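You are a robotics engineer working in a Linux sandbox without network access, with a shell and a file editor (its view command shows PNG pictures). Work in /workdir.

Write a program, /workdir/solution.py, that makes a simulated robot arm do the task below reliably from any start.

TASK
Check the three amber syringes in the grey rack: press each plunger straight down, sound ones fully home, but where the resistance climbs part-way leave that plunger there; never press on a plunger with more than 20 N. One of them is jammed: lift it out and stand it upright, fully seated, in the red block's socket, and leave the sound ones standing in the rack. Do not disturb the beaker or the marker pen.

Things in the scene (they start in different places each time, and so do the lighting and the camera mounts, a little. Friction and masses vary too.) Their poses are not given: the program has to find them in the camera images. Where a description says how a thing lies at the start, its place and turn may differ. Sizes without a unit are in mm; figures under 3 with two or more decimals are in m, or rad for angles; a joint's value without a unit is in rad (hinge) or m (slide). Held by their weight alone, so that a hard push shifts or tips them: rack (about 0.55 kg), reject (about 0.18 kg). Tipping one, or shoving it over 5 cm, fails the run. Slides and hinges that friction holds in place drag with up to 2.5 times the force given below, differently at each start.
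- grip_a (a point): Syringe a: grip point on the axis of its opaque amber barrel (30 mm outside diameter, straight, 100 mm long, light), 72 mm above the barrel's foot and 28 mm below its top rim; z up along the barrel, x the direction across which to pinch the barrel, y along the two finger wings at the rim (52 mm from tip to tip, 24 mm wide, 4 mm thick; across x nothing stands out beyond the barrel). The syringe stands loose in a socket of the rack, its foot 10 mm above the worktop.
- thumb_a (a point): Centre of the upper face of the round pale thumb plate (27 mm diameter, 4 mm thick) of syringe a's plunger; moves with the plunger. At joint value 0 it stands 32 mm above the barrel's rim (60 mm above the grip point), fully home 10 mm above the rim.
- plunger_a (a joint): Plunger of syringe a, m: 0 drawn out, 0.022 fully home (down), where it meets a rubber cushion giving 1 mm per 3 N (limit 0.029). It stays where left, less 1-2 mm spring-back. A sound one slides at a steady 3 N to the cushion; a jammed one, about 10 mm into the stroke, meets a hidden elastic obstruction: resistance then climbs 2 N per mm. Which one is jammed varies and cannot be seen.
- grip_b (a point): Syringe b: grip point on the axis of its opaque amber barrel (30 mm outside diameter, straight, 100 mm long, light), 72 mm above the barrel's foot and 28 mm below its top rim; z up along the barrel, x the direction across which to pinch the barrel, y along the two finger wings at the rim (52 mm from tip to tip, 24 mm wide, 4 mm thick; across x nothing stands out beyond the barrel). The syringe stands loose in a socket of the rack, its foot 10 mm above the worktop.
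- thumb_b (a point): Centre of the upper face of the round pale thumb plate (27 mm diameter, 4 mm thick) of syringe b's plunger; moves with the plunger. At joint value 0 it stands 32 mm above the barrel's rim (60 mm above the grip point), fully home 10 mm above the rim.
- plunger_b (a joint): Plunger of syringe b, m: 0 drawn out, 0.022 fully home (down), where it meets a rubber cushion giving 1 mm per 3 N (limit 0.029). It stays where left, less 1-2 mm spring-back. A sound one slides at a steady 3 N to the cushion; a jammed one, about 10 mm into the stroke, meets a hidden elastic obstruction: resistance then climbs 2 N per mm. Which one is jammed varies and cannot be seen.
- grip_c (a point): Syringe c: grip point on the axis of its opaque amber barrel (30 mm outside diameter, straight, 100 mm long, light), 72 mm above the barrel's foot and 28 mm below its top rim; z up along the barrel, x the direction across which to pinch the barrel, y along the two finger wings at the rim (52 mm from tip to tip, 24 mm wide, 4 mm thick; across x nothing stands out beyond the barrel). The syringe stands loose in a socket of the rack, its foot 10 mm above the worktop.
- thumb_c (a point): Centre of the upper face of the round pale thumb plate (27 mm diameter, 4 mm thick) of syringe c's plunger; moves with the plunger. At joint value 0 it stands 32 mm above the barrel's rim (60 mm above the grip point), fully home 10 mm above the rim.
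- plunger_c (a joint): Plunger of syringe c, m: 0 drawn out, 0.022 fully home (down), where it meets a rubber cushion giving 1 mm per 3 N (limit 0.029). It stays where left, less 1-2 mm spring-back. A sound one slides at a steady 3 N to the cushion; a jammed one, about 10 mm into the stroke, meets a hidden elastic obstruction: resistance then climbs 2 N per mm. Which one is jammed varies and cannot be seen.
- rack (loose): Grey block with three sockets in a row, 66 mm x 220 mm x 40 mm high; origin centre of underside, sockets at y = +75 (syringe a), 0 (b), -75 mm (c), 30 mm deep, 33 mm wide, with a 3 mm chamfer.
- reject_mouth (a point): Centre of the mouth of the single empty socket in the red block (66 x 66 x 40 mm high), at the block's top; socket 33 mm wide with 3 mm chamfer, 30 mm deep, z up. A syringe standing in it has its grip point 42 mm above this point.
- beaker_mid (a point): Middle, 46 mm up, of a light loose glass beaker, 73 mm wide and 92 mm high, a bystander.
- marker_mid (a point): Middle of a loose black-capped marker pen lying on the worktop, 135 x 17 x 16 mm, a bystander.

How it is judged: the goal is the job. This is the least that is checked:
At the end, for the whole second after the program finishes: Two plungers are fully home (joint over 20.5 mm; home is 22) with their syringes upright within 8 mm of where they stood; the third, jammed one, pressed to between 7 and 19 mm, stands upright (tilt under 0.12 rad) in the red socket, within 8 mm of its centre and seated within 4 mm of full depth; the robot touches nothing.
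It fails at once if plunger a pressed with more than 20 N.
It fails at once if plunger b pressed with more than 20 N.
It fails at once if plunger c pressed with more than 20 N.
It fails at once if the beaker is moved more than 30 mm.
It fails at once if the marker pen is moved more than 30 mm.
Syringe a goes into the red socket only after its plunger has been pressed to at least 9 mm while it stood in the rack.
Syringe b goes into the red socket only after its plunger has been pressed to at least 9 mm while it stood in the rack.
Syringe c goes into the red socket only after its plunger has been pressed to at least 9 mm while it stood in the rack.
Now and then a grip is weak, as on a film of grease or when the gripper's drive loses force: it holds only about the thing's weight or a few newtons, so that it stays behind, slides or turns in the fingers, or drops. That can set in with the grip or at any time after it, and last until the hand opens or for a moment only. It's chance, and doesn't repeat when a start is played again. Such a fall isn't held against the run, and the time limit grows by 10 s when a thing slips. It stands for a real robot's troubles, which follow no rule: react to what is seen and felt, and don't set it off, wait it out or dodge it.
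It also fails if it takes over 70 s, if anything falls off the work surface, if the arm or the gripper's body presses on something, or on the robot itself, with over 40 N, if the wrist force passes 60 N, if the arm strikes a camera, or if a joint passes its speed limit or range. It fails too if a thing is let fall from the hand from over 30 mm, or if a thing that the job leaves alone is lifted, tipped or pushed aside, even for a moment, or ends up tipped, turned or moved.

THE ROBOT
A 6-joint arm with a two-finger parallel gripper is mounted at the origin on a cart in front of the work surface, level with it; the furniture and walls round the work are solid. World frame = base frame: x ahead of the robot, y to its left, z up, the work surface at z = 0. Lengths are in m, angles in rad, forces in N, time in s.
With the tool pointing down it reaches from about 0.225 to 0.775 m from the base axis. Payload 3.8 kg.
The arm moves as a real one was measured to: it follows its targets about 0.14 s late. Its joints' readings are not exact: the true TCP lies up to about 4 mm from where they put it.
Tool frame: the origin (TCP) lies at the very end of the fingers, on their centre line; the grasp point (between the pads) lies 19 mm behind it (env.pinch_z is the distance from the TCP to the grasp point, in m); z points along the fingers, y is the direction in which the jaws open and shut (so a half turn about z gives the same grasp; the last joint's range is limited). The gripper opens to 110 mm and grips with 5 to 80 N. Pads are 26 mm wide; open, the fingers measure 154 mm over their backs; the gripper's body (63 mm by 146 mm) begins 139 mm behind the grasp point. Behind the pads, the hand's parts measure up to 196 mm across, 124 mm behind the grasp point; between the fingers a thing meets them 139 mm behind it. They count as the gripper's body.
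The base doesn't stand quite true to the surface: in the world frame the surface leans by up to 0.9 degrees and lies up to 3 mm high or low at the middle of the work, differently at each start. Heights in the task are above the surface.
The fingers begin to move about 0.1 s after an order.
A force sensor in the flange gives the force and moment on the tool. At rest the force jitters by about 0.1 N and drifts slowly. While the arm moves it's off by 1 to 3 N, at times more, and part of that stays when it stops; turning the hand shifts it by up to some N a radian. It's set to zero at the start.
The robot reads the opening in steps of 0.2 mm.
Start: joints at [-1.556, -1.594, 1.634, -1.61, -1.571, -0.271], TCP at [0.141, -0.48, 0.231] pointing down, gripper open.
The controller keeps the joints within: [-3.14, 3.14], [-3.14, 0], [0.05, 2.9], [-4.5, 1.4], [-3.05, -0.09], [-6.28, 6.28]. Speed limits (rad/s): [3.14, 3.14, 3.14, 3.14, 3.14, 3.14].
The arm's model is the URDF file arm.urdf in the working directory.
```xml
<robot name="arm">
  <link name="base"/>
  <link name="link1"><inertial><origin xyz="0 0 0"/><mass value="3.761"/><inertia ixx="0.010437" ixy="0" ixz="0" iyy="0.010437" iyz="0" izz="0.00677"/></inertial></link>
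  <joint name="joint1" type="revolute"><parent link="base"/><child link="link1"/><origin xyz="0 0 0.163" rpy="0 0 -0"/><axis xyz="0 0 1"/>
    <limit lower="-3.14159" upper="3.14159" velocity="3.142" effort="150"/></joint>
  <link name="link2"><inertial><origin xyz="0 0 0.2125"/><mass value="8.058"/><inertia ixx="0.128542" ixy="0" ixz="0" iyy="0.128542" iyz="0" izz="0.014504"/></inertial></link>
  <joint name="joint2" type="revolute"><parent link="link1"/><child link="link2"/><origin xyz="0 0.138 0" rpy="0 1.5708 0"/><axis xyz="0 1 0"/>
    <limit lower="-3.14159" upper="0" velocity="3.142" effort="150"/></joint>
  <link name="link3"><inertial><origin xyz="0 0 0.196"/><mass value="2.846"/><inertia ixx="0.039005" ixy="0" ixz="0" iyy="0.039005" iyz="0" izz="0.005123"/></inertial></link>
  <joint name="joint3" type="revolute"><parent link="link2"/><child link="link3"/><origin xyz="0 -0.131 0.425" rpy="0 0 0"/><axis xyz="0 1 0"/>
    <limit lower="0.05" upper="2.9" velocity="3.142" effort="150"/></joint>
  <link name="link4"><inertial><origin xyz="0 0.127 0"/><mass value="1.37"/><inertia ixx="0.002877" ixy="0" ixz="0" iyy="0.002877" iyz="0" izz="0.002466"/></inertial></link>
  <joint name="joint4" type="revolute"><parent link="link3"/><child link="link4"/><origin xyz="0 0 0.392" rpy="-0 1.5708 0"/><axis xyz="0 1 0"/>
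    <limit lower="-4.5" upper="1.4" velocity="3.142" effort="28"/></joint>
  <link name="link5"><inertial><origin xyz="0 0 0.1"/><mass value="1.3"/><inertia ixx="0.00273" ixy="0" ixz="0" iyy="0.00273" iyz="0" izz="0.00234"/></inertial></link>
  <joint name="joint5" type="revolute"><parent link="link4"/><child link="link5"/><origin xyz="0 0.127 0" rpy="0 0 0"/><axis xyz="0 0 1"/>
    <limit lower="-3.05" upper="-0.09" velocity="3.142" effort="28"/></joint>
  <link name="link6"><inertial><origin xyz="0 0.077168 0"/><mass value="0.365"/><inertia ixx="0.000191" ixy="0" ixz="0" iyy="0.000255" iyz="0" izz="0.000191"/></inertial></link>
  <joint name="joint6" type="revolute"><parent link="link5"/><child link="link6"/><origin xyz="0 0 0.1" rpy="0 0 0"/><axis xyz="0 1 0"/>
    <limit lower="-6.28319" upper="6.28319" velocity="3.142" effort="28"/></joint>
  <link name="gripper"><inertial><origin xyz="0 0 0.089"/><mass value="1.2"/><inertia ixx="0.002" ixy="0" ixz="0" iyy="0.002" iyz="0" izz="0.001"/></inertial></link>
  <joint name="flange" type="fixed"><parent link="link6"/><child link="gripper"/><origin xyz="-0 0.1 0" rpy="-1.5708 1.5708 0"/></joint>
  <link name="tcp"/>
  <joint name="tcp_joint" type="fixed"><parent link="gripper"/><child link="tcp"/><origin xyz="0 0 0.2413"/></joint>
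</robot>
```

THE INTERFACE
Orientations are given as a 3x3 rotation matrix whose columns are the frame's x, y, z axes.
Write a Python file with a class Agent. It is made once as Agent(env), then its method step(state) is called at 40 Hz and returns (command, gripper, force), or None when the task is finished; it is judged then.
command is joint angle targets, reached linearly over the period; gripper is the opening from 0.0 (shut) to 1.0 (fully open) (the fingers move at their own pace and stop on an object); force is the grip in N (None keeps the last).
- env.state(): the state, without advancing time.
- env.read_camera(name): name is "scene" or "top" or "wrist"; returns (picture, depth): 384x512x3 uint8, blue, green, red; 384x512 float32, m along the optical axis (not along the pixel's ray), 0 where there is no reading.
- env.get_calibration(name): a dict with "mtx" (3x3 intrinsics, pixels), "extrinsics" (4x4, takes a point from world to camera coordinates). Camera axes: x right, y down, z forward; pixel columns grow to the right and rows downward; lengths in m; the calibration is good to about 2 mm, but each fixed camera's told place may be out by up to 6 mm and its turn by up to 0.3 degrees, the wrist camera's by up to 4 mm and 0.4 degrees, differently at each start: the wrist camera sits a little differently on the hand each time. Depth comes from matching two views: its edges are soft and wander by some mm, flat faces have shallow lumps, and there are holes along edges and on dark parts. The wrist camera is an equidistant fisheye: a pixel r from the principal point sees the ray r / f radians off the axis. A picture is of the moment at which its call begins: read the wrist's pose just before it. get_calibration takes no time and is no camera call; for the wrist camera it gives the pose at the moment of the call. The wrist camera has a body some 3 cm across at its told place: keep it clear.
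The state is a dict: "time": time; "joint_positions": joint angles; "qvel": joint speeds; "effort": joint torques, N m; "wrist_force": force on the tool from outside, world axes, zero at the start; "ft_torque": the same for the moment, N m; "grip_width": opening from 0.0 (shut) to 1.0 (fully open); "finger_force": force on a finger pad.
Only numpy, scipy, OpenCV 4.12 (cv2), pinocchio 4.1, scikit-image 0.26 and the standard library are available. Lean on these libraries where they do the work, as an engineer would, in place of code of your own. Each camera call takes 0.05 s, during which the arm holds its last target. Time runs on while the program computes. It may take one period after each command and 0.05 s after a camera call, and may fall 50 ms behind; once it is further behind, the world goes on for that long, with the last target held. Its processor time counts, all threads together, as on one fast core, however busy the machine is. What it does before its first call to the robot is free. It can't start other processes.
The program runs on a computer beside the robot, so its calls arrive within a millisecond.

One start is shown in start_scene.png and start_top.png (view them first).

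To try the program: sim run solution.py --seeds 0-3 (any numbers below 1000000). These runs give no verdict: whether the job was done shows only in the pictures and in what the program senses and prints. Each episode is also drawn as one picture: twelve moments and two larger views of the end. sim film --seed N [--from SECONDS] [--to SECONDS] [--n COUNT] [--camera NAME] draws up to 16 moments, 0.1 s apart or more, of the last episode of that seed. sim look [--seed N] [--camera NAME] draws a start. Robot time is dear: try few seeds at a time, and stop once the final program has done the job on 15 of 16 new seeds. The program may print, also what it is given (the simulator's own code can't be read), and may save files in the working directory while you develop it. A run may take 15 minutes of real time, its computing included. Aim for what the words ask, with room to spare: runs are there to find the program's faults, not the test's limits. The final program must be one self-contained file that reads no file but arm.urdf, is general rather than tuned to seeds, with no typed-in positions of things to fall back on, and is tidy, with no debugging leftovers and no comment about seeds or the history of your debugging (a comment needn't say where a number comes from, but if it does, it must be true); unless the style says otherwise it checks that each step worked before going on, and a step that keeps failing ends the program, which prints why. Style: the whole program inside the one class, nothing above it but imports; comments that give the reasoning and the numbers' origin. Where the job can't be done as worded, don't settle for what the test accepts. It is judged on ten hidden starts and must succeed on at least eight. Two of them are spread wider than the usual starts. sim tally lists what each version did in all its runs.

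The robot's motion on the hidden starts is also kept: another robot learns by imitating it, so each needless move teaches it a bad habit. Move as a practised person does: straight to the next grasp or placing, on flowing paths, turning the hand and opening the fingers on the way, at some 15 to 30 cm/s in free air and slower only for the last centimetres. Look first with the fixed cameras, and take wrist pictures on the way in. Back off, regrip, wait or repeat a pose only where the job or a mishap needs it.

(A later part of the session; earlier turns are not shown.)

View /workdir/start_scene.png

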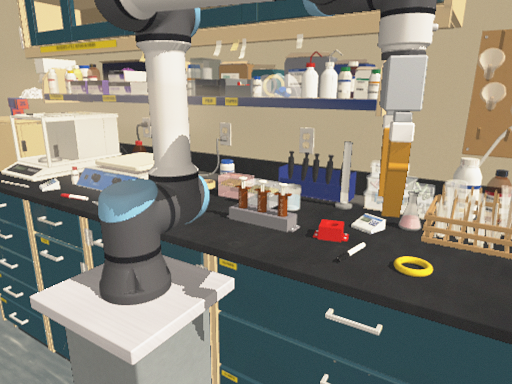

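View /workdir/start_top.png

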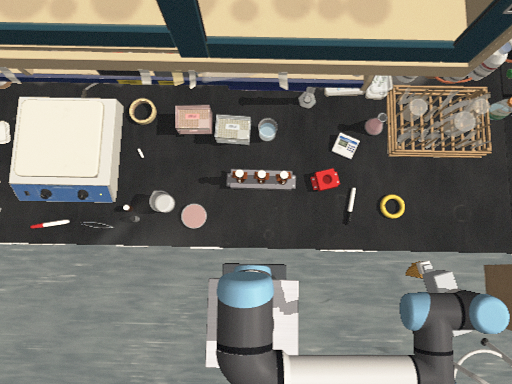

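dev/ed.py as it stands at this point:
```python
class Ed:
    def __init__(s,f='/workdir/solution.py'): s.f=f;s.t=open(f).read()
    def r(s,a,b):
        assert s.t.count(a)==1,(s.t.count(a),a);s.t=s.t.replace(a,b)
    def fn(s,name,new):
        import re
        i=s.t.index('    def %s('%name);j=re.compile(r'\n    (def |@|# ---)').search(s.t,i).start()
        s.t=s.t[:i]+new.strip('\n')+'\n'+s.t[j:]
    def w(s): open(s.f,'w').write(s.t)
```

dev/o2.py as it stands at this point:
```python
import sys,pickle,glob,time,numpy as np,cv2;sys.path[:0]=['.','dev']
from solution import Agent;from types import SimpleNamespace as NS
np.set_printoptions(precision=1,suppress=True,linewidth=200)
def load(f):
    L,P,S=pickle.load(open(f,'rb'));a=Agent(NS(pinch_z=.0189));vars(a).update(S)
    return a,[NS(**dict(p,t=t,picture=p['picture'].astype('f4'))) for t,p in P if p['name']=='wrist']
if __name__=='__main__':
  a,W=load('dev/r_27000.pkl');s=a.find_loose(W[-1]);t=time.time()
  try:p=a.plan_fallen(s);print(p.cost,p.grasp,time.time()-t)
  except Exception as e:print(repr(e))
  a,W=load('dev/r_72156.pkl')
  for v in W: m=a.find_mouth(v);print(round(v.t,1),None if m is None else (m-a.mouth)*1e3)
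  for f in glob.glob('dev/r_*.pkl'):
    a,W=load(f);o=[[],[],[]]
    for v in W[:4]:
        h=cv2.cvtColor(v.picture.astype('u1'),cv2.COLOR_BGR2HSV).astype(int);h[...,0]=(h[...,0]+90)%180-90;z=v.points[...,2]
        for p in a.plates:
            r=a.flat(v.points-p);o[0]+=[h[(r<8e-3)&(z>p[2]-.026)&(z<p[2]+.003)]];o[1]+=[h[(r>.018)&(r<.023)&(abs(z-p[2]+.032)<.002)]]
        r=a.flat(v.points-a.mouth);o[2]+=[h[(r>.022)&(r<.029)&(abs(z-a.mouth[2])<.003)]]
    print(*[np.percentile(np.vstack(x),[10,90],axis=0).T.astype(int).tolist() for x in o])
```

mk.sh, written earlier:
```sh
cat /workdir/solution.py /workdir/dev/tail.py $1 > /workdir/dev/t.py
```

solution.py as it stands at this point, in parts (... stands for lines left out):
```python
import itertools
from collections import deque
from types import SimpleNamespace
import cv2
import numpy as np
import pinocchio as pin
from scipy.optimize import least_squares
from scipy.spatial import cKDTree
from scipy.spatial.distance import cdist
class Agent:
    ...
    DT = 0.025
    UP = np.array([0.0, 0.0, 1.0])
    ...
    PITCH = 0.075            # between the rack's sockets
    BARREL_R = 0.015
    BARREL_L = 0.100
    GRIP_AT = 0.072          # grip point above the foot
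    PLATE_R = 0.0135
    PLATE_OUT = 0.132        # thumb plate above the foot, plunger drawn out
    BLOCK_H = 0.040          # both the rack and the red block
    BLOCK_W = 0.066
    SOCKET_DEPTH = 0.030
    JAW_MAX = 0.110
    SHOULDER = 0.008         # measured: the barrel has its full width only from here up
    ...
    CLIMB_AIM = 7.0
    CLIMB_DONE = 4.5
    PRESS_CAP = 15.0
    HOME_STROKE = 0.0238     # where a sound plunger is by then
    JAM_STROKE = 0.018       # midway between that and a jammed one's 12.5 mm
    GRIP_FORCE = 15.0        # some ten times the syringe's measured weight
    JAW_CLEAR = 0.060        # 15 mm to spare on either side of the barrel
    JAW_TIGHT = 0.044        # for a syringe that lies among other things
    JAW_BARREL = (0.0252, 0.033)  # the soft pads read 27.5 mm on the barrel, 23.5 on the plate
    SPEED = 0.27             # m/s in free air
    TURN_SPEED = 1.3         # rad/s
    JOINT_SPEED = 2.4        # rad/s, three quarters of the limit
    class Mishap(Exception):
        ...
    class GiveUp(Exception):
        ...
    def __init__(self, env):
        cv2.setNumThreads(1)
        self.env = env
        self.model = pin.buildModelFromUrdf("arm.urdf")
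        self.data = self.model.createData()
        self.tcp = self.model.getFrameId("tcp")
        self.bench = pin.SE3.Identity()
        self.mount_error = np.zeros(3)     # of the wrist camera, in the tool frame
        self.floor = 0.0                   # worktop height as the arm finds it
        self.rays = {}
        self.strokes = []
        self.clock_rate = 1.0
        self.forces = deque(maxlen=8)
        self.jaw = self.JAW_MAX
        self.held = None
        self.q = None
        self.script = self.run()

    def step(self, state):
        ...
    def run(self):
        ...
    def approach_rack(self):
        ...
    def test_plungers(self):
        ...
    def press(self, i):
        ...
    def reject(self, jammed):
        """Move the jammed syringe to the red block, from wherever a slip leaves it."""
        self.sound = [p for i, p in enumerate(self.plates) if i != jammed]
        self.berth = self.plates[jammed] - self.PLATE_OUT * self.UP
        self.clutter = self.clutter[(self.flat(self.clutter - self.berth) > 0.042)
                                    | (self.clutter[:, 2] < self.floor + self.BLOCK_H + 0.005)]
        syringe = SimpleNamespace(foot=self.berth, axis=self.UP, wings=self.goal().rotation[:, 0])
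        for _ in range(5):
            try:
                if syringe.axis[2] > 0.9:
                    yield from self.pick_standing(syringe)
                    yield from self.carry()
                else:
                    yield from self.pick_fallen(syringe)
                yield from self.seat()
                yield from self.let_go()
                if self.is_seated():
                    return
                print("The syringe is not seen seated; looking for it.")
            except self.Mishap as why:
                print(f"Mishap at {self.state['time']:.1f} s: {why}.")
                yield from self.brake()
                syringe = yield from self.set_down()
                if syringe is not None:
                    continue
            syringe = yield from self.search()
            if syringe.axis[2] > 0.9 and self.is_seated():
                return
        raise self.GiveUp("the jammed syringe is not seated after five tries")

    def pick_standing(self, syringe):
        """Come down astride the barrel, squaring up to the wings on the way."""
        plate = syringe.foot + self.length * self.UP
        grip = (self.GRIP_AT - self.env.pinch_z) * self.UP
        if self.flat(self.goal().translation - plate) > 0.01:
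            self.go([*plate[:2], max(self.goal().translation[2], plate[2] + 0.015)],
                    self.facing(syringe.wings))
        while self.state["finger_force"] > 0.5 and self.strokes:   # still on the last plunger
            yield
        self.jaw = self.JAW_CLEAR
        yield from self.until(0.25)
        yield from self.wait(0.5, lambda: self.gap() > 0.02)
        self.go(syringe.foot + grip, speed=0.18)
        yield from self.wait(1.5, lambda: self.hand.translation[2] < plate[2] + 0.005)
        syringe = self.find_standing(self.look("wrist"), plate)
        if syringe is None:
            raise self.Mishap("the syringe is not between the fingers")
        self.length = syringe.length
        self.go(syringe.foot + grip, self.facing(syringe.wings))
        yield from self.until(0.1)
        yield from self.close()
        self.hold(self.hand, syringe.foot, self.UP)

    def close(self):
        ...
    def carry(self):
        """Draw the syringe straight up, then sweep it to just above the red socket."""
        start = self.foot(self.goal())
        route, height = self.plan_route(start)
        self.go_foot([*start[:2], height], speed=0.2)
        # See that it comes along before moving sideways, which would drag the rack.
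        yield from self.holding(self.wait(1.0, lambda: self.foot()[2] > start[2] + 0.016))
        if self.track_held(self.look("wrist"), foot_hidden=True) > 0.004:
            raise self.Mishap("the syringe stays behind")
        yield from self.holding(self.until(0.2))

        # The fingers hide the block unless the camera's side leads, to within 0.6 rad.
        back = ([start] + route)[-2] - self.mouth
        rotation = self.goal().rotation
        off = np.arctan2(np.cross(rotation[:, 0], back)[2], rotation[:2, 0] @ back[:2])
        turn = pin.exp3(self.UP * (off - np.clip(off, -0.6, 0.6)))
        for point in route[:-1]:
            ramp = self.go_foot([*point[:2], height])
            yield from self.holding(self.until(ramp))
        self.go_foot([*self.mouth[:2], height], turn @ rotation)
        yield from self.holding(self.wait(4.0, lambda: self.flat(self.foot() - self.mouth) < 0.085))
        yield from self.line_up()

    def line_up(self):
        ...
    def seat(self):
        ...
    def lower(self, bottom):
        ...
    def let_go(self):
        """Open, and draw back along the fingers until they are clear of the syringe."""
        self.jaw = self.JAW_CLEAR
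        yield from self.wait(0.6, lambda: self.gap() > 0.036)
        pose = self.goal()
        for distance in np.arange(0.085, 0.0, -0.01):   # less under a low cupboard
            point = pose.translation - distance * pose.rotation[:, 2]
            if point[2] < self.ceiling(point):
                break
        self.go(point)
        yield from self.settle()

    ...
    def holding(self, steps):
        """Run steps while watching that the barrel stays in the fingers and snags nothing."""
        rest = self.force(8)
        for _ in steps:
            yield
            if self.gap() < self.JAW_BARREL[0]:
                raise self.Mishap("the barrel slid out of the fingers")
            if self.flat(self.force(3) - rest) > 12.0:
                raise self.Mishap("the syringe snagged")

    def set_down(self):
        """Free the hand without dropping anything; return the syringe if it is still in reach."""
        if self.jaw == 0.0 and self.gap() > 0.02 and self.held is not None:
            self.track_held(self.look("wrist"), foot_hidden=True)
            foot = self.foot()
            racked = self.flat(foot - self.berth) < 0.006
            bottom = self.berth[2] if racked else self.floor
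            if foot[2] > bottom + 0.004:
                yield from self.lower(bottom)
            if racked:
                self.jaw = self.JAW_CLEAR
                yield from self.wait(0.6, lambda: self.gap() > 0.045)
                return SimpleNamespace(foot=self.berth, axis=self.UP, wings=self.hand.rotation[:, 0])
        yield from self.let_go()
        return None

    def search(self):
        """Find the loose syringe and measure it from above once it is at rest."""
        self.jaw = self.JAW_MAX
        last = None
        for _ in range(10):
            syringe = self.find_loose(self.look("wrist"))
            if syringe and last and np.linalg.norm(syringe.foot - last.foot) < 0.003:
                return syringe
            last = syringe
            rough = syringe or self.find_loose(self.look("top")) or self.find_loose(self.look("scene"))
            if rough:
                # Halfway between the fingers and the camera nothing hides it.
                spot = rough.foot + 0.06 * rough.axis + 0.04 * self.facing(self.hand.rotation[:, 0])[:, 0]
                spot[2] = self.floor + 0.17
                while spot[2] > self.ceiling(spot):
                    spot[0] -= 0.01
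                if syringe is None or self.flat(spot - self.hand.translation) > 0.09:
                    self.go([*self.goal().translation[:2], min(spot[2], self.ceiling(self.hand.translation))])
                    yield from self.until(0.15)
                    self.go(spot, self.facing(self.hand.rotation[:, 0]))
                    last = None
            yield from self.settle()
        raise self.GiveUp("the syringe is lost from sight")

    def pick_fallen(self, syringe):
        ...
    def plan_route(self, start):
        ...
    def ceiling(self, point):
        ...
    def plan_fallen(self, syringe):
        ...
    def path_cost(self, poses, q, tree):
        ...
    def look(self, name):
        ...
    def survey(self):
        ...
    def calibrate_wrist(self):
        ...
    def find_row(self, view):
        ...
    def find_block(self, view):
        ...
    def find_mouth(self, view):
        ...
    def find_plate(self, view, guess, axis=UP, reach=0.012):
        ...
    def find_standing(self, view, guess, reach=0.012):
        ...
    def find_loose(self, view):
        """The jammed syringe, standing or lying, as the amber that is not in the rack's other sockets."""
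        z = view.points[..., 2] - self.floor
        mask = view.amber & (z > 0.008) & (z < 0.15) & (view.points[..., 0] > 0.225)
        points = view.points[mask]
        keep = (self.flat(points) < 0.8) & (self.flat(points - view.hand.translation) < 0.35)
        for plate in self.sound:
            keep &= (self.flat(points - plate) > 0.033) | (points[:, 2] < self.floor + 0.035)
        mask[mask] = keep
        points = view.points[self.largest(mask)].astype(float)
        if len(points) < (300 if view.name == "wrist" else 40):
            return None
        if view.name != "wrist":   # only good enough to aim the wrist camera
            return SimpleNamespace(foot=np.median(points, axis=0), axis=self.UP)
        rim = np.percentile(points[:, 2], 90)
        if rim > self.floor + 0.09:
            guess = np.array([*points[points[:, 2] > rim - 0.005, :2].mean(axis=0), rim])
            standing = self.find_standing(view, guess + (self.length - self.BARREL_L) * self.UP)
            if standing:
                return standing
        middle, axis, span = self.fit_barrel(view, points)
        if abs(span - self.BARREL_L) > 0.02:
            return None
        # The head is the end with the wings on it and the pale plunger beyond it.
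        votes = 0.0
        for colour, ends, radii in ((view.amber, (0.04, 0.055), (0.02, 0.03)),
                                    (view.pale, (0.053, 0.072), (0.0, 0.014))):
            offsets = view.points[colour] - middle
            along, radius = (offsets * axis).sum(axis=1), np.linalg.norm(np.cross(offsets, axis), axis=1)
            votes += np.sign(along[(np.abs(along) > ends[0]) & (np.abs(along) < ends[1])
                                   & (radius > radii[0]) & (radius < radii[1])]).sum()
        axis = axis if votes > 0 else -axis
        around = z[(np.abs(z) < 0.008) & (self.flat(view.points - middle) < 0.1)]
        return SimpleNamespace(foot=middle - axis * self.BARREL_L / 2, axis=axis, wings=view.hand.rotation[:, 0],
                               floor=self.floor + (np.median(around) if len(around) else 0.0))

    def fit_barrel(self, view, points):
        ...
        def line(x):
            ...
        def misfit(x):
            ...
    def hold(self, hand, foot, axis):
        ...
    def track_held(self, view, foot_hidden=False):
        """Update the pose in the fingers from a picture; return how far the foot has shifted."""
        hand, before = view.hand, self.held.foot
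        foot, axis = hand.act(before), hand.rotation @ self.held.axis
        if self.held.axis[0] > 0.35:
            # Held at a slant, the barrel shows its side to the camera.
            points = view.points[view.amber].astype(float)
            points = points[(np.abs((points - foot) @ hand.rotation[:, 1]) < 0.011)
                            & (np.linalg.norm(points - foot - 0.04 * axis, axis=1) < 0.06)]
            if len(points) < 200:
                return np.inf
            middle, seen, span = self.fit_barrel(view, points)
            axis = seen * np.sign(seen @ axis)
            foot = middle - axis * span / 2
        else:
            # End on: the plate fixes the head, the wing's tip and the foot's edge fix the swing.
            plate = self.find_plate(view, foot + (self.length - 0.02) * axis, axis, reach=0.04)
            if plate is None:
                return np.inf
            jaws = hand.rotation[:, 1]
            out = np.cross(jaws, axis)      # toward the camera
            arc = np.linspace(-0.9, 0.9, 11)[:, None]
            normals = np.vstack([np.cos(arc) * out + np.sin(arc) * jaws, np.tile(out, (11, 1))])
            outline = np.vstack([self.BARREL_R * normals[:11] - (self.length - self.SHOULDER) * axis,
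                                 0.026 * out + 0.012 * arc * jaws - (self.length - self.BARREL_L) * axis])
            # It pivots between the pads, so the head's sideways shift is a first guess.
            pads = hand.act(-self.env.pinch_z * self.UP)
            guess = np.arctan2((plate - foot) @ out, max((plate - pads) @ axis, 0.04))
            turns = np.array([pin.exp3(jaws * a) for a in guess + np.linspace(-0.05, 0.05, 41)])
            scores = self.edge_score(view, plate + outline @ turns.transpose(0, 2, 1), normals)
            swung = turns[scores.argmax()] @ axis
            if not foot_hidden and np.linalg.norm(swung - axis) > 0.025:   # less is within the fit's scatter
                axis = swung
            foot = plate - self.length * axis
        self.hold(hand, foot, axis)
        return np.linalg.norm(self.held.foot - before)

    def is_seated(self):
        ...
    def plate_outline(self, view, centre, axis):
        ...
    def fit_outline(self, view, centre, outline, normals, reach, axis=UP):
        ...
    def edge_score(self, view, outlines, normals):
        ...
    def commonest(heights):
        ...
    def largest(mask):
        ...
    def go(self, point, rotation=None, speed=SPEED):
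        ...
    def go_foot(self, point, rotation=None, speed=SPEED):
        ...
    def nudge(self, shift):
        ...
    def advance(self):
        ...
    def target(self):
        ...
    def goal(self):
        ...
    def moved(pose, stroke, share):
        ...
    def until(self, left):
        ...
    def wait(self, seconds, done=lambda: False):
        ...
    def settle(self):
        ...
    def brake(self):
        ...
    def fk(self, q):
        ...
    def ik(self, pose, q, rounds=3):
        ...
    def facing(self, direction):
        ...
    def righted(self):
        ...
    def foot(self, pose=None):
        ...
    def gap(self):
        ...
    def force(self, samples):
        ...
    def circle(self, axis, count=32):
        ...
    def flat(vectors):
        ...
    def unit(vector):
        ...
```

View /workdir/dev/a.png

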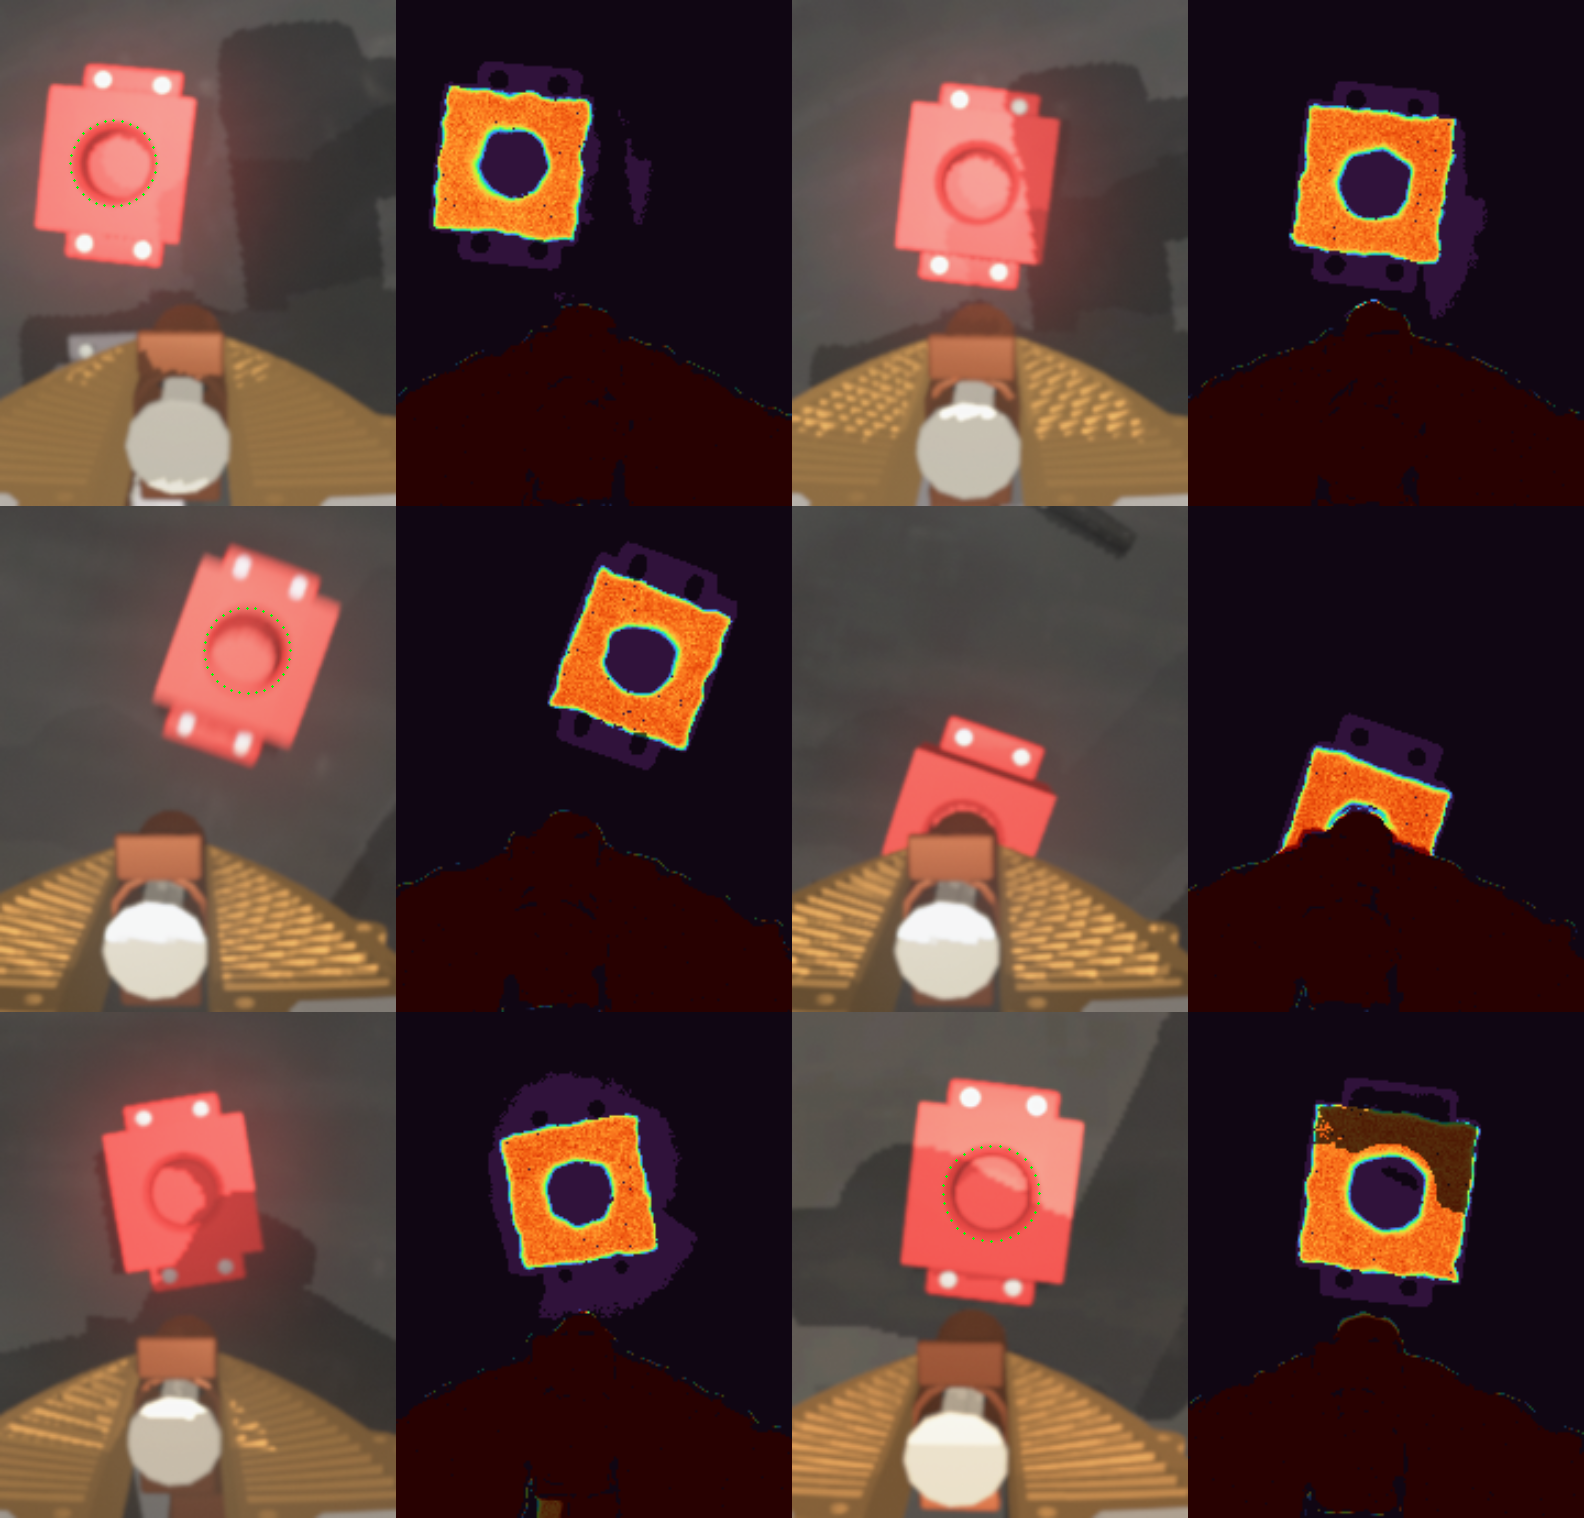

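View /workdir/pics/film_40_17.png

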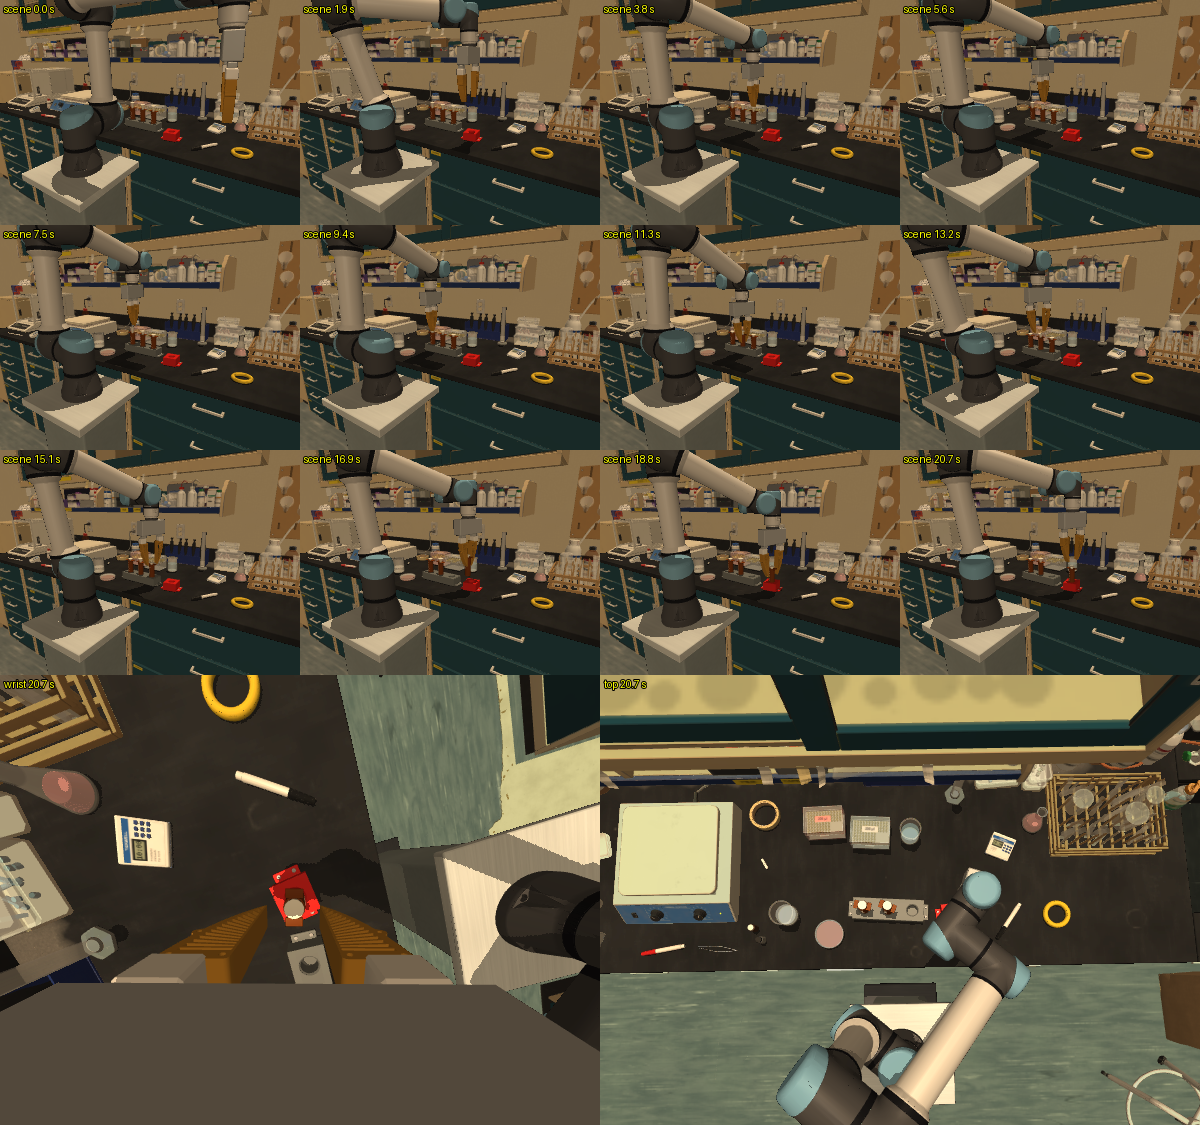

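```bash
cd /workdir/dev; python3 - <<'E'
from ed import Ed
e=Ed()
e.fn('find_mouth','''
    def find_mouth(self, view):
        """Socket mouth from a wrist picture, or None unless the block's top is in full view."""
        z = view.points[..., 2]
        near = (self.flat(view.points - self.mouth) < 0.09) & (np.abs(z - self.mouth[2]) < 0.012) & view.red
        if near.sum() < 300:
            return None
        height = self.commonest(z[near])
        face = view.points[self.largest(near & (np.abs(z - height) < 0.0025))][:, :2].copy()
        centre, size, angle = cv2.minAreaRect(face)
        if np.abs(np.array(size) - self.BLOCK_W).max() > 0.008:
            return None
        # Each side's position from its many points rather than from the outermost one.
        sides = pin.exp3(self.UP * np.radians(angle))[:2, :2]
        by_depth = np.append(sides @ np.percentile(face @ sides, [3, 97], axis=0).mean(axis=0), height)
        # Depth edges wander, so finish on colour edges: the square and the chamfer's two rims.
        ring = self.circle(self.UP)
        outline, normals = [0.0195 * ring, 0.0165 * ring - 0.003 * self.UP], [ring, ring]
        for quarter in range(4):
            out, along = pin.exp3(self.UP * np.radians(angle + 90 * quarter)).T[:2]
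            outline.append(out * self.BLOCK_W / 2 + np.outer(np.linspace(-0.03, 0.03, 12), along))
            normals.append(np.tile(out, (12, 1)))
        by_colour = self.fit_outline(view, np.append(centre, height), np.vstack(outline), np.vstack(normals), 0.003)
        self.dbg = by_depth, by_colour, np.append(centre, height), np.append(face.mean(0), height)
        return by_colour
''')
e.r("red=((hue < 4) | (hue > 172)) & (saturation > 90)","red=((hue < 7) | (hue > 172)) & (saturation > 70)")
e.w()
E
cd ..; cat > dev/o4.py <<'E'
from o2 import *
for f in sorted(glob.glob('dev/r_*.pkl')):
    a,W=load(f);L=pickle.load(open(f,'rb'))[0];t=np.array([l['time'] for l in L]);V=np.gradient(np.array([l['p'] for l in L]),t,axis=0)
    for v in W[1:]:
        if a.flat(v.hand.translation-a.mouth)<.12 and a.find_mouth(v) is not None:
            d,c,r,m=a.dbg;print(f[6:],round(v.t,1),'v',V[abs(t-v.t).argmin()][:2]*100,'col-final',(c-a.mouth)[:2]*1e3,'pct',(d-c)[:2]*1e3,'rect',(r-c)[:2]*1e3,'mean',(m-c)[:2]*1e3)
E
python3 dev/o4.py
```

```text
10729.pkl 12.5 v [ -3.1 -26.4] col-final [-0.1  0.1] pct [0.1 0.4] rect [0.  0.2] mean [0.2 0.4]
10729.pkl 15.4 v [-0.1  0.1] col-final [0.5 0.1] pct [-0.9 -0.9] rect [-0.6  0.2] mean [-0.6 -9. ]
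11779.pkl 14.1 v [  3.4 -26.4] col-final [-0.  -0.1] pct [ 0.3 -0.3] rect [ 0.6 -0.6] mean [ 0.4 -0.2]
11779.pkl 16.8 v [-0.1  0.1] col-final [ 0.3 -0.2] pct [-0.4 -1.7] rect [-0.4 -0.7] mean [-0.5 -9. ]
120392.pkl 2.6 v [16.1 20.7] col-final [-1.1  0.2] pct [0.4 0.4] rect [0.4 0.6] mean [0.3 0.2]
120392.pkl 13.3 v [ 16.1 -21.2] col-final [-0.7  0.1] pct [-0.8  0. ] rect [-0.4  0. ] mean [-1.2  0.1]
120392.pkl 14.7 v [-0.2  1.2] col-final [-0.1 -0.3] pct [-0.   0.3] rect [0.2 0.4] mean [-0.2  0.2]
120392.pkl 15.2 v [0. 0.] col-final [0. 0.] pct [-0.2  0.1] rect [0.4 0. ] mean [-0.5 -0.1]
120392.pkl 18.1 v [-0.2  0.1] col-final [0.2 0.2] pct [-0.3 -1.2] rect [-0.2 -0.2] mean [-0.3 -8.7]
12226.pkl 13.6 v [  1.1 -26.6] col-final [0.1 0. ] pct [-0.2  0.1] rect [0.2 0. ] mean [-0.5  0.5]
12226.pkl 16.3 v [-0.2  0.1] col-final [0.3 0.4] pct [-0.2 -1.3] rect [-0.4 -0.4] mean [-3.3 -8.4]
124975.pkl 12.9 v [  1.3 -26.5] col-final [-2.4  8.6] pct [ 0.2 -0.2] rect [ 0.6 -0.4] mean [-0.  -0.2]
124975.pkl 14.5 v [-0.1  0.1] col-final [-0.2 -0.1] pct [-0.6  0. ] rect [-1.1  2.1] mean [-4.3 -8.1]
124975.pkl 14.7 v [-0.1  0. ] col-final [ 0.  -0.6] pct [-0.4  0.5] rect [-0.9  1.3] mean [-4.  -7.8]
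124975.pkl 14.9 v [-0. -0.] col-final [-0.  -0.4] pct [-0.8 -0. ] rect [-0.7  1.3] mean [-3.8 -9.2]
124975.pkl 15.1 v [ 0. -0.] col-final [ 0.1 -0.4] pct [-0.4 -0.4] rect [0.2 0.6] mean [-3.3 -8.7]
124975.pkl 17.9 v [-0.3  0.2] col-final [-0.4  1.3] pct [ 0.2 -1.7] rect [0. 0.] mean [-0.1 -8.2]
124975.pkl 21.4 v [-0.4  0.1] col-final [-0.1 -0.1] pct [-1.7  2.3] rect [-0.6  0. ] mean [-5.9  5.9]
124975.pkl 23.9 v [-0.7  0.6] col-final [ 0.5 -1. ] pct [-3.1  3.6] rect [-0.6  0.4] mean [-10.   10.9]
130332.pkl 15.0 v [  0.7 -26.5] col-final [-0.4  0.2] pct [-0.3  0. ] rect [0. 0.] mean [-0.6  0.1]
130332.pkl 17.6 v [0.4 1. ] col-final [-0.2 -0.2] pct [-0.2  0.6] rect [-0.2  0.2] mean [-0.3  0.6]
130332.pkl 18.1 v [0.2 0.3] col-final [0. 0.] pct [-0.3  0.3] rect [0.  0.2] mean [-0.1  0.1]
130332.pkl 21.1 v [-0.2  0.1] col-final [-0.9 -0.1] pct [-1. -1.] rect [-0.7  0.2] mean [-4.  -7.7]
13258.pkl 11.9 v [  3.2 -26.2] col-final [ 0.  -0.1] pct [0.2 0. ] rect [ 0.  -0.2] mean [0.3 0.4]
13258.pkl 14.8 v [-0.2  0.1] col-final [0.9 0.5] pct [-1.3 -1.7] rect [-1.3 -0.8] mean [  0.3 -10.7]
141669.pkl 14.7 v [  4.5 -26.2] col-final [0. 0.] pct [-0.1  0.4] rect [0.2 0.4] mean [-0.1  0.3]
141669.pkl 17.4 v [-0.2  0.1] col-final [0.5 0.5] pct [-0.1 -2.1] rect [ 0.  -0.8] mean [ -3.3 -10.2]
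225530.pkl 13.5 v [ 16.4 -21.1] col-final [-0.7  0.1] pct [-0.7 -0.1] rect [-0.4 -0.2] mean [-1.2 -0.2]
225530.pkl 14.0 v [ 0.7 -0.7] col-final [0. 0.] pct [-2.2 -6.1] rect [0.8 0.6] mean [ -1.5 -15.8]
225530.pkl 16.7 v [-0.1  0. ] col-final [-0.3 -0.1] pct [-1. -1.] rect [-0.4  0.4] mean [-0.2 -9.4]
226432.pkl 12.7 v [ -3.5 -26.3] col-final [ 0. -0.] pct [-0.2  0.3] rect [-0.4  0. ] mean [-0.2  0.3]
226432.pkl 15.8 v [-0.2  0.1] col-final [0.2 1.1] pct [-0.1 -1.5] rect [-1.3  1.3] mean [ -0.9 -10.1]
254176.pkl 12.4 v [  6.5 -25.9] col-final [0. 0.] pct [0.1 0. ] rect [ 0.2 -0.6] mean [-0.   0.3]
254176.pkl 15.4 v [-0.1  0. ] col-final [0.4 0.8] pct [-1.2 -2.1] rect [-1.1 -0.6] mean [ -0.8 -10.2]
27000.pkl 14.3 v [-0.1  0.1] col-final [0.1 0.2] pct [-1.5 -0.5] rect [-1.3 -0.2] mean [-1.6 -0.8]
27000.pkl 15.6 v [0.1 0.9] col-final [-0.7 -1. ] pct [-0.3  0.1] rect [-0.4  0.4] mean [-0.2  0. ]
27000.pkl 15.8 v [-0.  0.] col-final [-0.7 -1. ] pct [-0.5  0.6] rect [-0.4  0.6] mean [-0.9  0.8]
27000.pkl 15.8 v [-0.  0.] col-final [-0.9 -1. ] pct [0.1 0.5] rect [0.4 0.6] mean [0.2 0.4]
27000.pkl 16.6 v [-0.1 -0.2] col-final [-0.6 -1.8] pct [1.5 3.3] rect [0.8 0.9] mean [6.3 9.4]
27000.pkl 17.8 v [ 0.3 -0.2] col-final [-0.1 -0.6] pct [1.6 6.4] rect [0.4 1.3] mean [ 5.3 12.3]
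27000.pkl 17.9 v [ 0.5 -0.2] col-final [-0. -0.] pct [1.5 5.9] rect [0.6 1.5] mean [ 5.3 11.4]
27000.pkl 20.8 v [-0.2 -0. ] col-final [ 0.1 -0. ] pct [-0.6 -1.2] rect [-0.6 -0.4] mean [-1.5 -8.6]
27038.pkl 12.1 v [ -9.2 -24.9] col-final [-0.7 -0.4] pct [-0.1 -0.2] rect [-0.4 -0.2] mean [-0.4 -0.3]
27038.pkl 12.6 v [-0.4 -1.2] col-final [0. 0.] pct [ 2.5 -6.6] rect [ 1.7 -2.6] mean [  0.2 -15.9]
27038.pkl 15.2 v [-0.1  0.1] col-final [-0.3  0.3] pct [-0.6 -0.9] rect [-0.2  0.4] mean [ -3.5 -10.5]
61992.pkl 13.5 v [ -1.4 -26.5] col-final [0. 0.] pct [-0.2  0.4] rect [0.  0.2] mean [-0.5  0.9]
61992.pkl 16.4 v [-0.2  0.2] col-final [ 0.7 -1.5] pct [-1.   0.4] rect [0.  1.1] mean [-6.8 -7.7]
68325.pkl 15.8 v [ -3.8 -26.3] col-final [-0.5 -3.3] pct [0.4 3.9] rect [0.4 3.6] mean [0.7 4.1]
68325.pkl 18.4 v [-0.3  1.2] col-final [0. 0.] pct [0. 0.] rect [0.  0.8] mean [-0.2  0. ]
68325.pkl 21.2 v [-0.1  0.1] col-final [0.3 0.3] pct [-1.  -1.9] rect [-0.7 -0.4] mean [-1.4 -9.2]
72156.pkl 14.4 v [-0.1  0.1] col-final [-1.5  1.3] pct [-0.8 -0.6] rect [-0.9 -0.6] mean [-1. -1.]
72156.pkl 22.7 v [ 0.2 -0.9] col-final [0. 0.] pct [0.5 2. ] rect [-0.4 -0.6] mean [2.3 4.7]
72156.pkl 25.1 v [0.2 0.8] col-final [-0.2 -1.3] pct [2.  4.9] rect [-0.6  0.9] mean [ 5.4 15. ]
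72156.pkl 25.1 v [0.2 0.8] col-final [-0.2 -0.6] pct [1.9 4.2] rect [ 0.4 -0.6] mean [ 6.1 14. ]
72156.pkl 27.0 v [-0.1 -0.3] col-final [-0.5  0.9] pct [0.6 2.7] rect [0.2 0.6] mean [ 7.1 19.9]
74382.pkl 12.7 v [ -3.3 -26.4] col-final [-1.1 -2.9] pct [-0.2  2. ] rect [0.2 1.9] mean [-0.  2.]
74382.pkl 14.4 v [-0.1  0.1] col-final [-1.1 -0.7] pct [-0.6  0.2] rect [-1.1  0.6] mean [-1.1  0. ]
74382.pkl 21.3 v [-0.1  0.1] col-final [-0.1 -0.2] pct [-0.6 -1.9] rect [0.2 0.4] mean [-1.5 -5.4]
74382.pkl 23.9 v [-0.3 -0.6] col-final [0.2 0.8] pct [-1.6 -4.2] rect [-0.2 -1.5] mean [ -4.1 -11.6]
86155.pkl 2.5 v [15.5 20.8] col-final [-0.3 -0.1] pct [-0.5  1. ] rect [-0.7  0.9] mean [-0.8  0.9]
86155.pkl 16.6 v [ -2.2 -24.2] col-final [0. 0.] pct [0.  0.1] rect [ 0.4 -0.2] mean [ 0.1 -0. ]
86155.pkl 19.4 v [-0.1  0.1] col-final [1.  0.2] pct [-1.2 -1. ] rect [-1.1  0.4] mean [-6.1 -8.6]
99027.pkl 12.8 v [-12.  -23.8] col-final [0. 0.] pct [0.5 0.3] rect [0.4 0. ] mean [0.3 0. ]
99027.pkl 16.7 v [-0.1  0.1] col-final [0.3 0.8] pct [-1.1 -1.2] rect [-0.4  0.4] mean [-2.3 -8.8]
```

```bash
cd /workdir/dev; python3 - <<'E'
from ed import Ed
e=Ed()
e.fn('find_mouth','''
    def find_mouth(self, view):
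        """Socket mouth from a wrist picture, or None unless all four sides of the block's top show.

        The square is taken from the depth, since motion can smear the colour edges by 3 mm.
        """
        z = view.points[..., 2]
        near = view.red & (self.flat(view.points - self.mouth) < 0.09) & (np.abs(z - self.mouth[2]) < 0.012)
        if near.sum() < 300:
            return None
        height = self.commonest(z[near])
        face = view.points[self.largest(near & (np.abs(z - height) < 0.0025))]
        centre, size, _ = cv2.minAreaRect(face[:, :2].copy())
        if min(size) < self.BLOCK_W - 0.004 or max(size) > self.BLOCK_W + 0.008:
            return None
        return np.append(centre, height)
''')
e.r("""            jaws = hand.rotation[:, 1]
            out = np.cross(jaws, axis)      # toward the camera
""","""            jaws = hand.rotation[:, 1]
            out = np.cross(jaws, axis)      # toward the camera
            aside = (plate - foot) @ out
""")
i=e.t.index("            arc = np.linspace(-0.9");j=e.t.index("            foot = plate - self.length * axis")
e.t=e.t[:i]+'''            if abs(aside) > 0.0017 and not foot_hidden:    # less is within the fit's scatter
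                # It pivots between the pads, which gives a first guess at the swing.
                pads = hand.act(-self.env.pinch_z * self.UP)
                guess = np.arctan2(aside, max((plate - pads) @ axis, 0.04))
                turns = np.array([pin.exp3(jaws * a) for a in guess * np.linspace(0.0, 1.5, 61)])
                arc = np.linspace(-0.9, 0.9, 11)[:, None]
                normals = np.vstack([np.cos(arc) * out + np.sin(arc) * jaws, np.tile(out, (11, 1))])
                outline = np.vstack([self.BARREL_R * normals[:11] - (self.length - self.SHOULDER) * axis,
                                     0.026 * out + 0.012 * arc * jaws - (self.length - self.BARREL_L) * axis])
                scores = self.edge_score(view, plate + outline @ turns.transpose(0, 2, 1), normals)
                axis = turns[scores.argmax()] @ axis
'''+e.t[j:]
e.r("""            foot = plate - self.length * axis
""","""            elif foot_hidden:      # leave any swing for a picture that can measure it
                plate = plate - aside * out
            foot = plate - self.length * axis
""")
# carry
e.r("""        self.go_foot([*start[:2], height], speed=0.2)
""","""        # High enough that a syringe which slid back into its socket would be below the fingertips.
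        lift = min(self.berth[2] + self.length + 0.012, self.ceiling(start)) - self.held.foot[2]
        lift = max(lift, height, start[2] + 0.025)
        self.go_foot([*start[:2], lift], speed=0.22)
""")
e.r("start[2] + 0.016","start[2] + 0.02")
e.r("ramp = self.go_foot([*point[:2], height])","ramp = self.go_foot([*point[:2], max(height, min(lift, self.ceiling(point) - self.held.foot[2]))])")
e.r("""            if self.gap() < self.JAW_BARREL[0]:
                raise""","""            if self.gap() < self.JAW_BARREL[0]:
                if self.flat(self.foot() - self.berth) < 0.04:
                    self.jaw = self.JAW_MAX    # its foot is back on the rack: holding on would drag that
                raise""")
e.r("""        yield from self.let_go()
        return None
""","""        if self.hand.translation[2] < self.floor + 0.13 or self.gap() > 0.02 and self.jaw == 0.0:
            yield from self.let_go()
        return None
""")
e.r("""clear of the syringe.\"\"\"
        self.jaw = self.JAW_CLEAR""","""clear of the syringe.\"\"\"
        self.jaw = max(self.jaw, self.JAW_CLEAR)""")
e.r("""        self.jaw = self.JAW_MAX
        last = None
""","""        self.jaw = self.JAW_MAX
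        yield from self.wait(0.5, lambda: self.gap() > 0.09)
        last = None
""")
e.r("""        if self.flat(self.goal().translation - plate) > 0.01:
            self.go([*plate[:2], max(self.goal().translation[2], plate[2] + 0.015)],
                    self.facing(syringe.wings))
""","""        here = self.goal().translation
        if self.flat(here - plate) > 0.01:
            if here[2] < plate[2] + 0.01:
                self.go([*here[:2], plate[2] + 0.015])
                yield from self.until(0.1)
            self.go([*plate[:2], self.goal().translation[2]], self.facing(syringe.wings))
""")
e.r("""        if syringe is None:
            raise self.Mishap("the syringe is not between the fingers")
        self.length = syringe.length
""","""        if syringe is None:
            raise self.Mishap("the syringe is not between the fingers")
        if syringe.length < self.PLATE_OUT - self.JAM_STROKE:
            raise self.GiveUp("the syringe under the hand has its plunger home, so the rack must have moved")
        self.length = syringe.length
        if self.flat(syringe.foot - self.berth) < 0.01:
            self.berth = syringe.foot
""")
e.r("""            if standing:
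                return standing
""","""            if standing:
                return standing if standing.length > self.PLATE_OUT - self.JAM_STROKE else None
""")
e.w()
E
cat > f3.py <<'E'

def _fault(s,r):
    t=s.state['time']
    if s.held is not None and s.jaw==0 and s.nf==0:
        h={86155:.012,130332:-1,68325:.04}.get(s.key,.06)
        if s.foot()[2]>s.berth[2]+h: s.nf=1;s.tend=t+(.6 if h<0 else .3 if h==.012 else .15);print('INJECT',h,t)
    if t<s.tend: return r[0],max(r[1],.030/.11),r[2]
    return r
Agent.FAULT=1;Agent.fault=_fault
E
sh mk.sh f3.py; cd ..; sim run dev/t.py --seeds 13,15,17,18 | grep -v 'Plunger\|seen-depth'
```

```text
seed 13: ran (19.3 s)
  peaks (forces smoothed over 0.04 s; joint_speed as a share of its limit): {'wrist_N': 16.9, 'joint_speed': 0.3}
  printed:
    key 130332
    The resistance climbed at [23.8 12.4 23.7] mm.
      route [536.2 144.6  11.4] 2 0.066 shiftz 0.5
    INJECT -1 11.55
     11.90 held [ 0.  -0.  53.1] -> [ 0.  -0.  73.5] ax -0.000
    Mishap at 11.9 s: the syringe stays behind.
     12.28 held [ 0.  -0.  73.5] -> [  0.   -0.  114.2] ax -0.000
      route [535.6 144.5  11.3] 2 0.066 shiftz 0.5
     13.95 held [-0.  -0.  53.1] -> [-0.  -0.  53.5] ax 0.000
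     15.18 held [-0.  -0.  53.5] -> [-0.1 -0.  53.5] ax 0.000
      mouth [454.9 -51.8  40.5] [ 1.5 -2.9  1. ]
      16.98 lowered -0.9
      seated True [ 0.2  0.1 -0.3] len 119.1
    Done: two plungers are home and the jammed syringe is seated in the red block.
      end 17.9
seed 15: ran (37.68 s, 0.06 s of it while the program computed)
  peaks (forces smoothed over 0.04 s; joint_speed as a share of its limit): {'wrist_N': 28.54, 'joint_speed': 0.27}
  printed:
    key 68325
    The resistance climbed at [23.7 12.2 23.8] mm.
      route [584.5 192.8   8.9] 2 0.064 shiftz -1.3
     12.40 held [-0.  -0.  53.1] -> [-0.  -0.  52.8] ax -0.000
    INJECT 0.04 12.525
    Mishap at 12.8 s: the barrel slid out of the fingers.
     13.20 loose wrist (array([583.1, 192.3,   9. ]), array([  0.,   0., 100.]))
     13.40 loose wrist (array([583.2, 192.2,   9.1]), array([  0.,   0., 100.]))
      seated False None len 119.8
      route [584.1 196.8   9.5] 2 0.064 shiftz -1.3
     15.30 held [-0.   0.  53.1] -> [-0. -0. 53.] ax 0.000
     16.88 held [-0. -0. 53.] -> [ 3.  -0.  52.8] ax -0.059
      mouth [ 461.4 -118.9   38.7] [-5.5 -4.4 -0.5]
      17.65 lowered 29.5
     18.10 held [ 3.  -0.  52.8] -> [ 2.9  0.  50.6] ax -0.059
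    The barrel caught on the socket's edge.
     18.62 held [ 2.9  0.  50.6] -> [ 2.7  0.  50.7] ax -0.059
      mouth [ 455.9 -123.3   38.1] None
     19.43 held [ 2.7  0.  50.7] -> [ 3.3  0.  50.6] ax -0.059
      mouth [ 455.9 -123.3   38.1] [-0.   0.4  0.1]
      20.40 lowered 29.5
     20.85 held [ 3.3  0.  50.6] -> [ 3.1  0.  48.4] ax -0.059
    The barrel caught on the socket's edge.
     21.38 held [ 3.1  0.  48.4] -> [ 3.3  0.  48.4] ax -0.059
      mouth [ 455.9 -122.9   38.2] None
     22.18 held [ 3.3  0.  48.4] -> [ 3.4  0.  48.5] ax -0.059
      mouth [ 455.9 -122.9   38.2] [ 0.3  0.4 -0.1]
      23.15 lowered 29.5
     23.60 held [ 3.4  0.  48.5] -> [ 3.3  0.  46.3] ax -0.059
    The barrel caught on the socket's edge.
     24.12 held [ 3.3  0.  46.3] -> [ 3.7  0.  46.3] ax -0.059
      mouth [ 456.2 -122.5   38.1] None
     24.93 held [ 3.7  0.  46.3] -> [ 3.5  0.  46.3] ax -0.059
      mouth [ 456.2 -122.5   38.1] [-0.3 -0.7  0. ]
      25.90 lowered 29.5
     26.35 held [ 3.5  0.  46.3] -> [ 3.4  0.  44.2] ax -0.059
    The barrel caught on the socket's edge.
     26.88 held [ 3.4  0.  44.2] -> [ 3.8  0.  44.2] ax -0.059
      mouth [ 455.9 -123.3   38.2] None
     27.68 held [ 3.8  0.  44.2] -> [ 4.   0.  44.1] ax -0.059
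      mouth [ 455.9 -123.3   38.2] [-0.   0.4 -0. ]
      28.65 lowered 29.5
     29.10 held [ 4.   0.  44.1] -> [ 3.8  0.  41.9] ax -0.059
    The barrel caught on the socket's edge.
     29.62 held [ 3.8  0.  41.9] -> [ 4.4  0.  41.9] ax -0.059
      mouth [ 455.9 -122.9   38.2] None
     30.43 held [ 4.4  0.  41.9] -> [ 4.4  0.  41.8] ax -0.059
      mouth [ 455.9 -122.9   38.2] [ 0.1  0.2 -0. ]
      31.40 lowered 29.5
     31.85 held [ 4.4  0.  41.8] -> [ 4.3  0.  39.6] ax -0.059
    The barrel caught on the socket's edge.
     32.38 held [ 4.3  0.  39.6] -> [ 4.7  0.  39.6] ax -0.059
      mouth [ 456.  -122.8   38.1] None
     33.17 held [ 4.7  0.  39.6] -> [ 4.6  0.  39.6] ax -0.059
      mouth [ 456.  -122.8   38.1] [ 0.1 -0.8  0. ]
    Mishap at 33.6 s: the foot does not enter the socket.
     33.95 held [ 4.6  0.  39.6] -> [ 4.6  0.  39.6] ax -0.059
      34.83 lowered 33.7
     36.02 loose wrist (array([ 458.4, -122.5,    8.9]), array([  0.,   0., 100.]))
     36.23 loose wrist (array([ 459.1, -121.2,    9. ]), array([  0.,   0., 100.]))
      seated True [1.4 1.  1. ] len 119.4
    Done: two plungers are home and the jammed syringe is seated in the red block.
      end 36.2
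seed 17: ran (19.82 s)
  peaks (forces smoothed over 0.04 s; joint_speed as a share of its limit): {'wrist_N': 15.37, 'joint_speed': 0.29}
  printed:
    key 86155
    The resistance climbed at [23.8 12.4 23.7] mm.
      route [491.1  56.7   7.2] 2 0.062 shiftz -3.4
    INJECT 0.012 11.65
     11.70 held [-0.  -0.  53.1] -> [-0.  0. 53.] ax 0.000
    Mishap at 12.1 s: the barrel slid out of the fingers.
     12.50 loose wrist (array([492.3,  56.9,   6.4]), array([  0.,   0., 100.]))
     12.70 loose wrist (array([492.3,  56.8,   6.5]), array([  0.,   0., 100.]))
      seated False None len 118.7
      route [493.   56.7   7.1] 2 0.062 shiftz -3.4
     14.57 held [-0.   0.  53.1] -> [-0.  0. 53.] ax 0.000
     15.78 held [-0.  0. 53.] -> [-0.2  0.  53. ] ax 0.000
      mouth [ 421.4 -160.9   36.6] [-0.4 -4.1  0.3]
      17.50 lowered -0.1
      seated True [ 0.3 -0.1  0.2] len 118.5
    Done: two plungers are home and the jammed syringe is seated in the red block.
      end 18.5
seed 18: ran (14.65 s)
  peaks (forces smoothed over 0.04 s; joint_speed as a share of its limit): {'wrist_N': 13.4, 'joint_speed': 0.29}
  printed:
    key 141669
    The resistance climbed at [23.6 11.9 23.8] mm.
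      route [463.8  33.6  14.5] 2 0.081 shiftz 4.5
     11.70 held [ 0.  -0.  53.1] -> [ 0.   0.  53.3] ax -0.000
    INJECT 0.06 11.95
    Mishap at 12.2 s: the barrel slid out of the fingers.
     12.57 loose wrist (array([579.1,   4.3,   0.1]), array([  0.,   0., 100.]))
     12.78 loose wrist (array([530.6,   9.7,  20.7]), array([ 98.2, -18.9,  -0.8]))
     12.97 loose wrist (array([529.3,   9.4,  19.7]), array([ 98.3, -18.4,   0.1]))
    Stopped: the fallen syringe lies where the hand cannot safely take it.
      end 13.3
seed 13 drawn, picture: /workdir/pics/film_44_13.png
seed 15 drawn, picture: /workdir/pics/film_44_15.png
seed 17 drawn, picture: /workdir/pics/film_44_17.png
seed 18 drawn, picture: /workdir/pics/film_44_18.png
4 run
```

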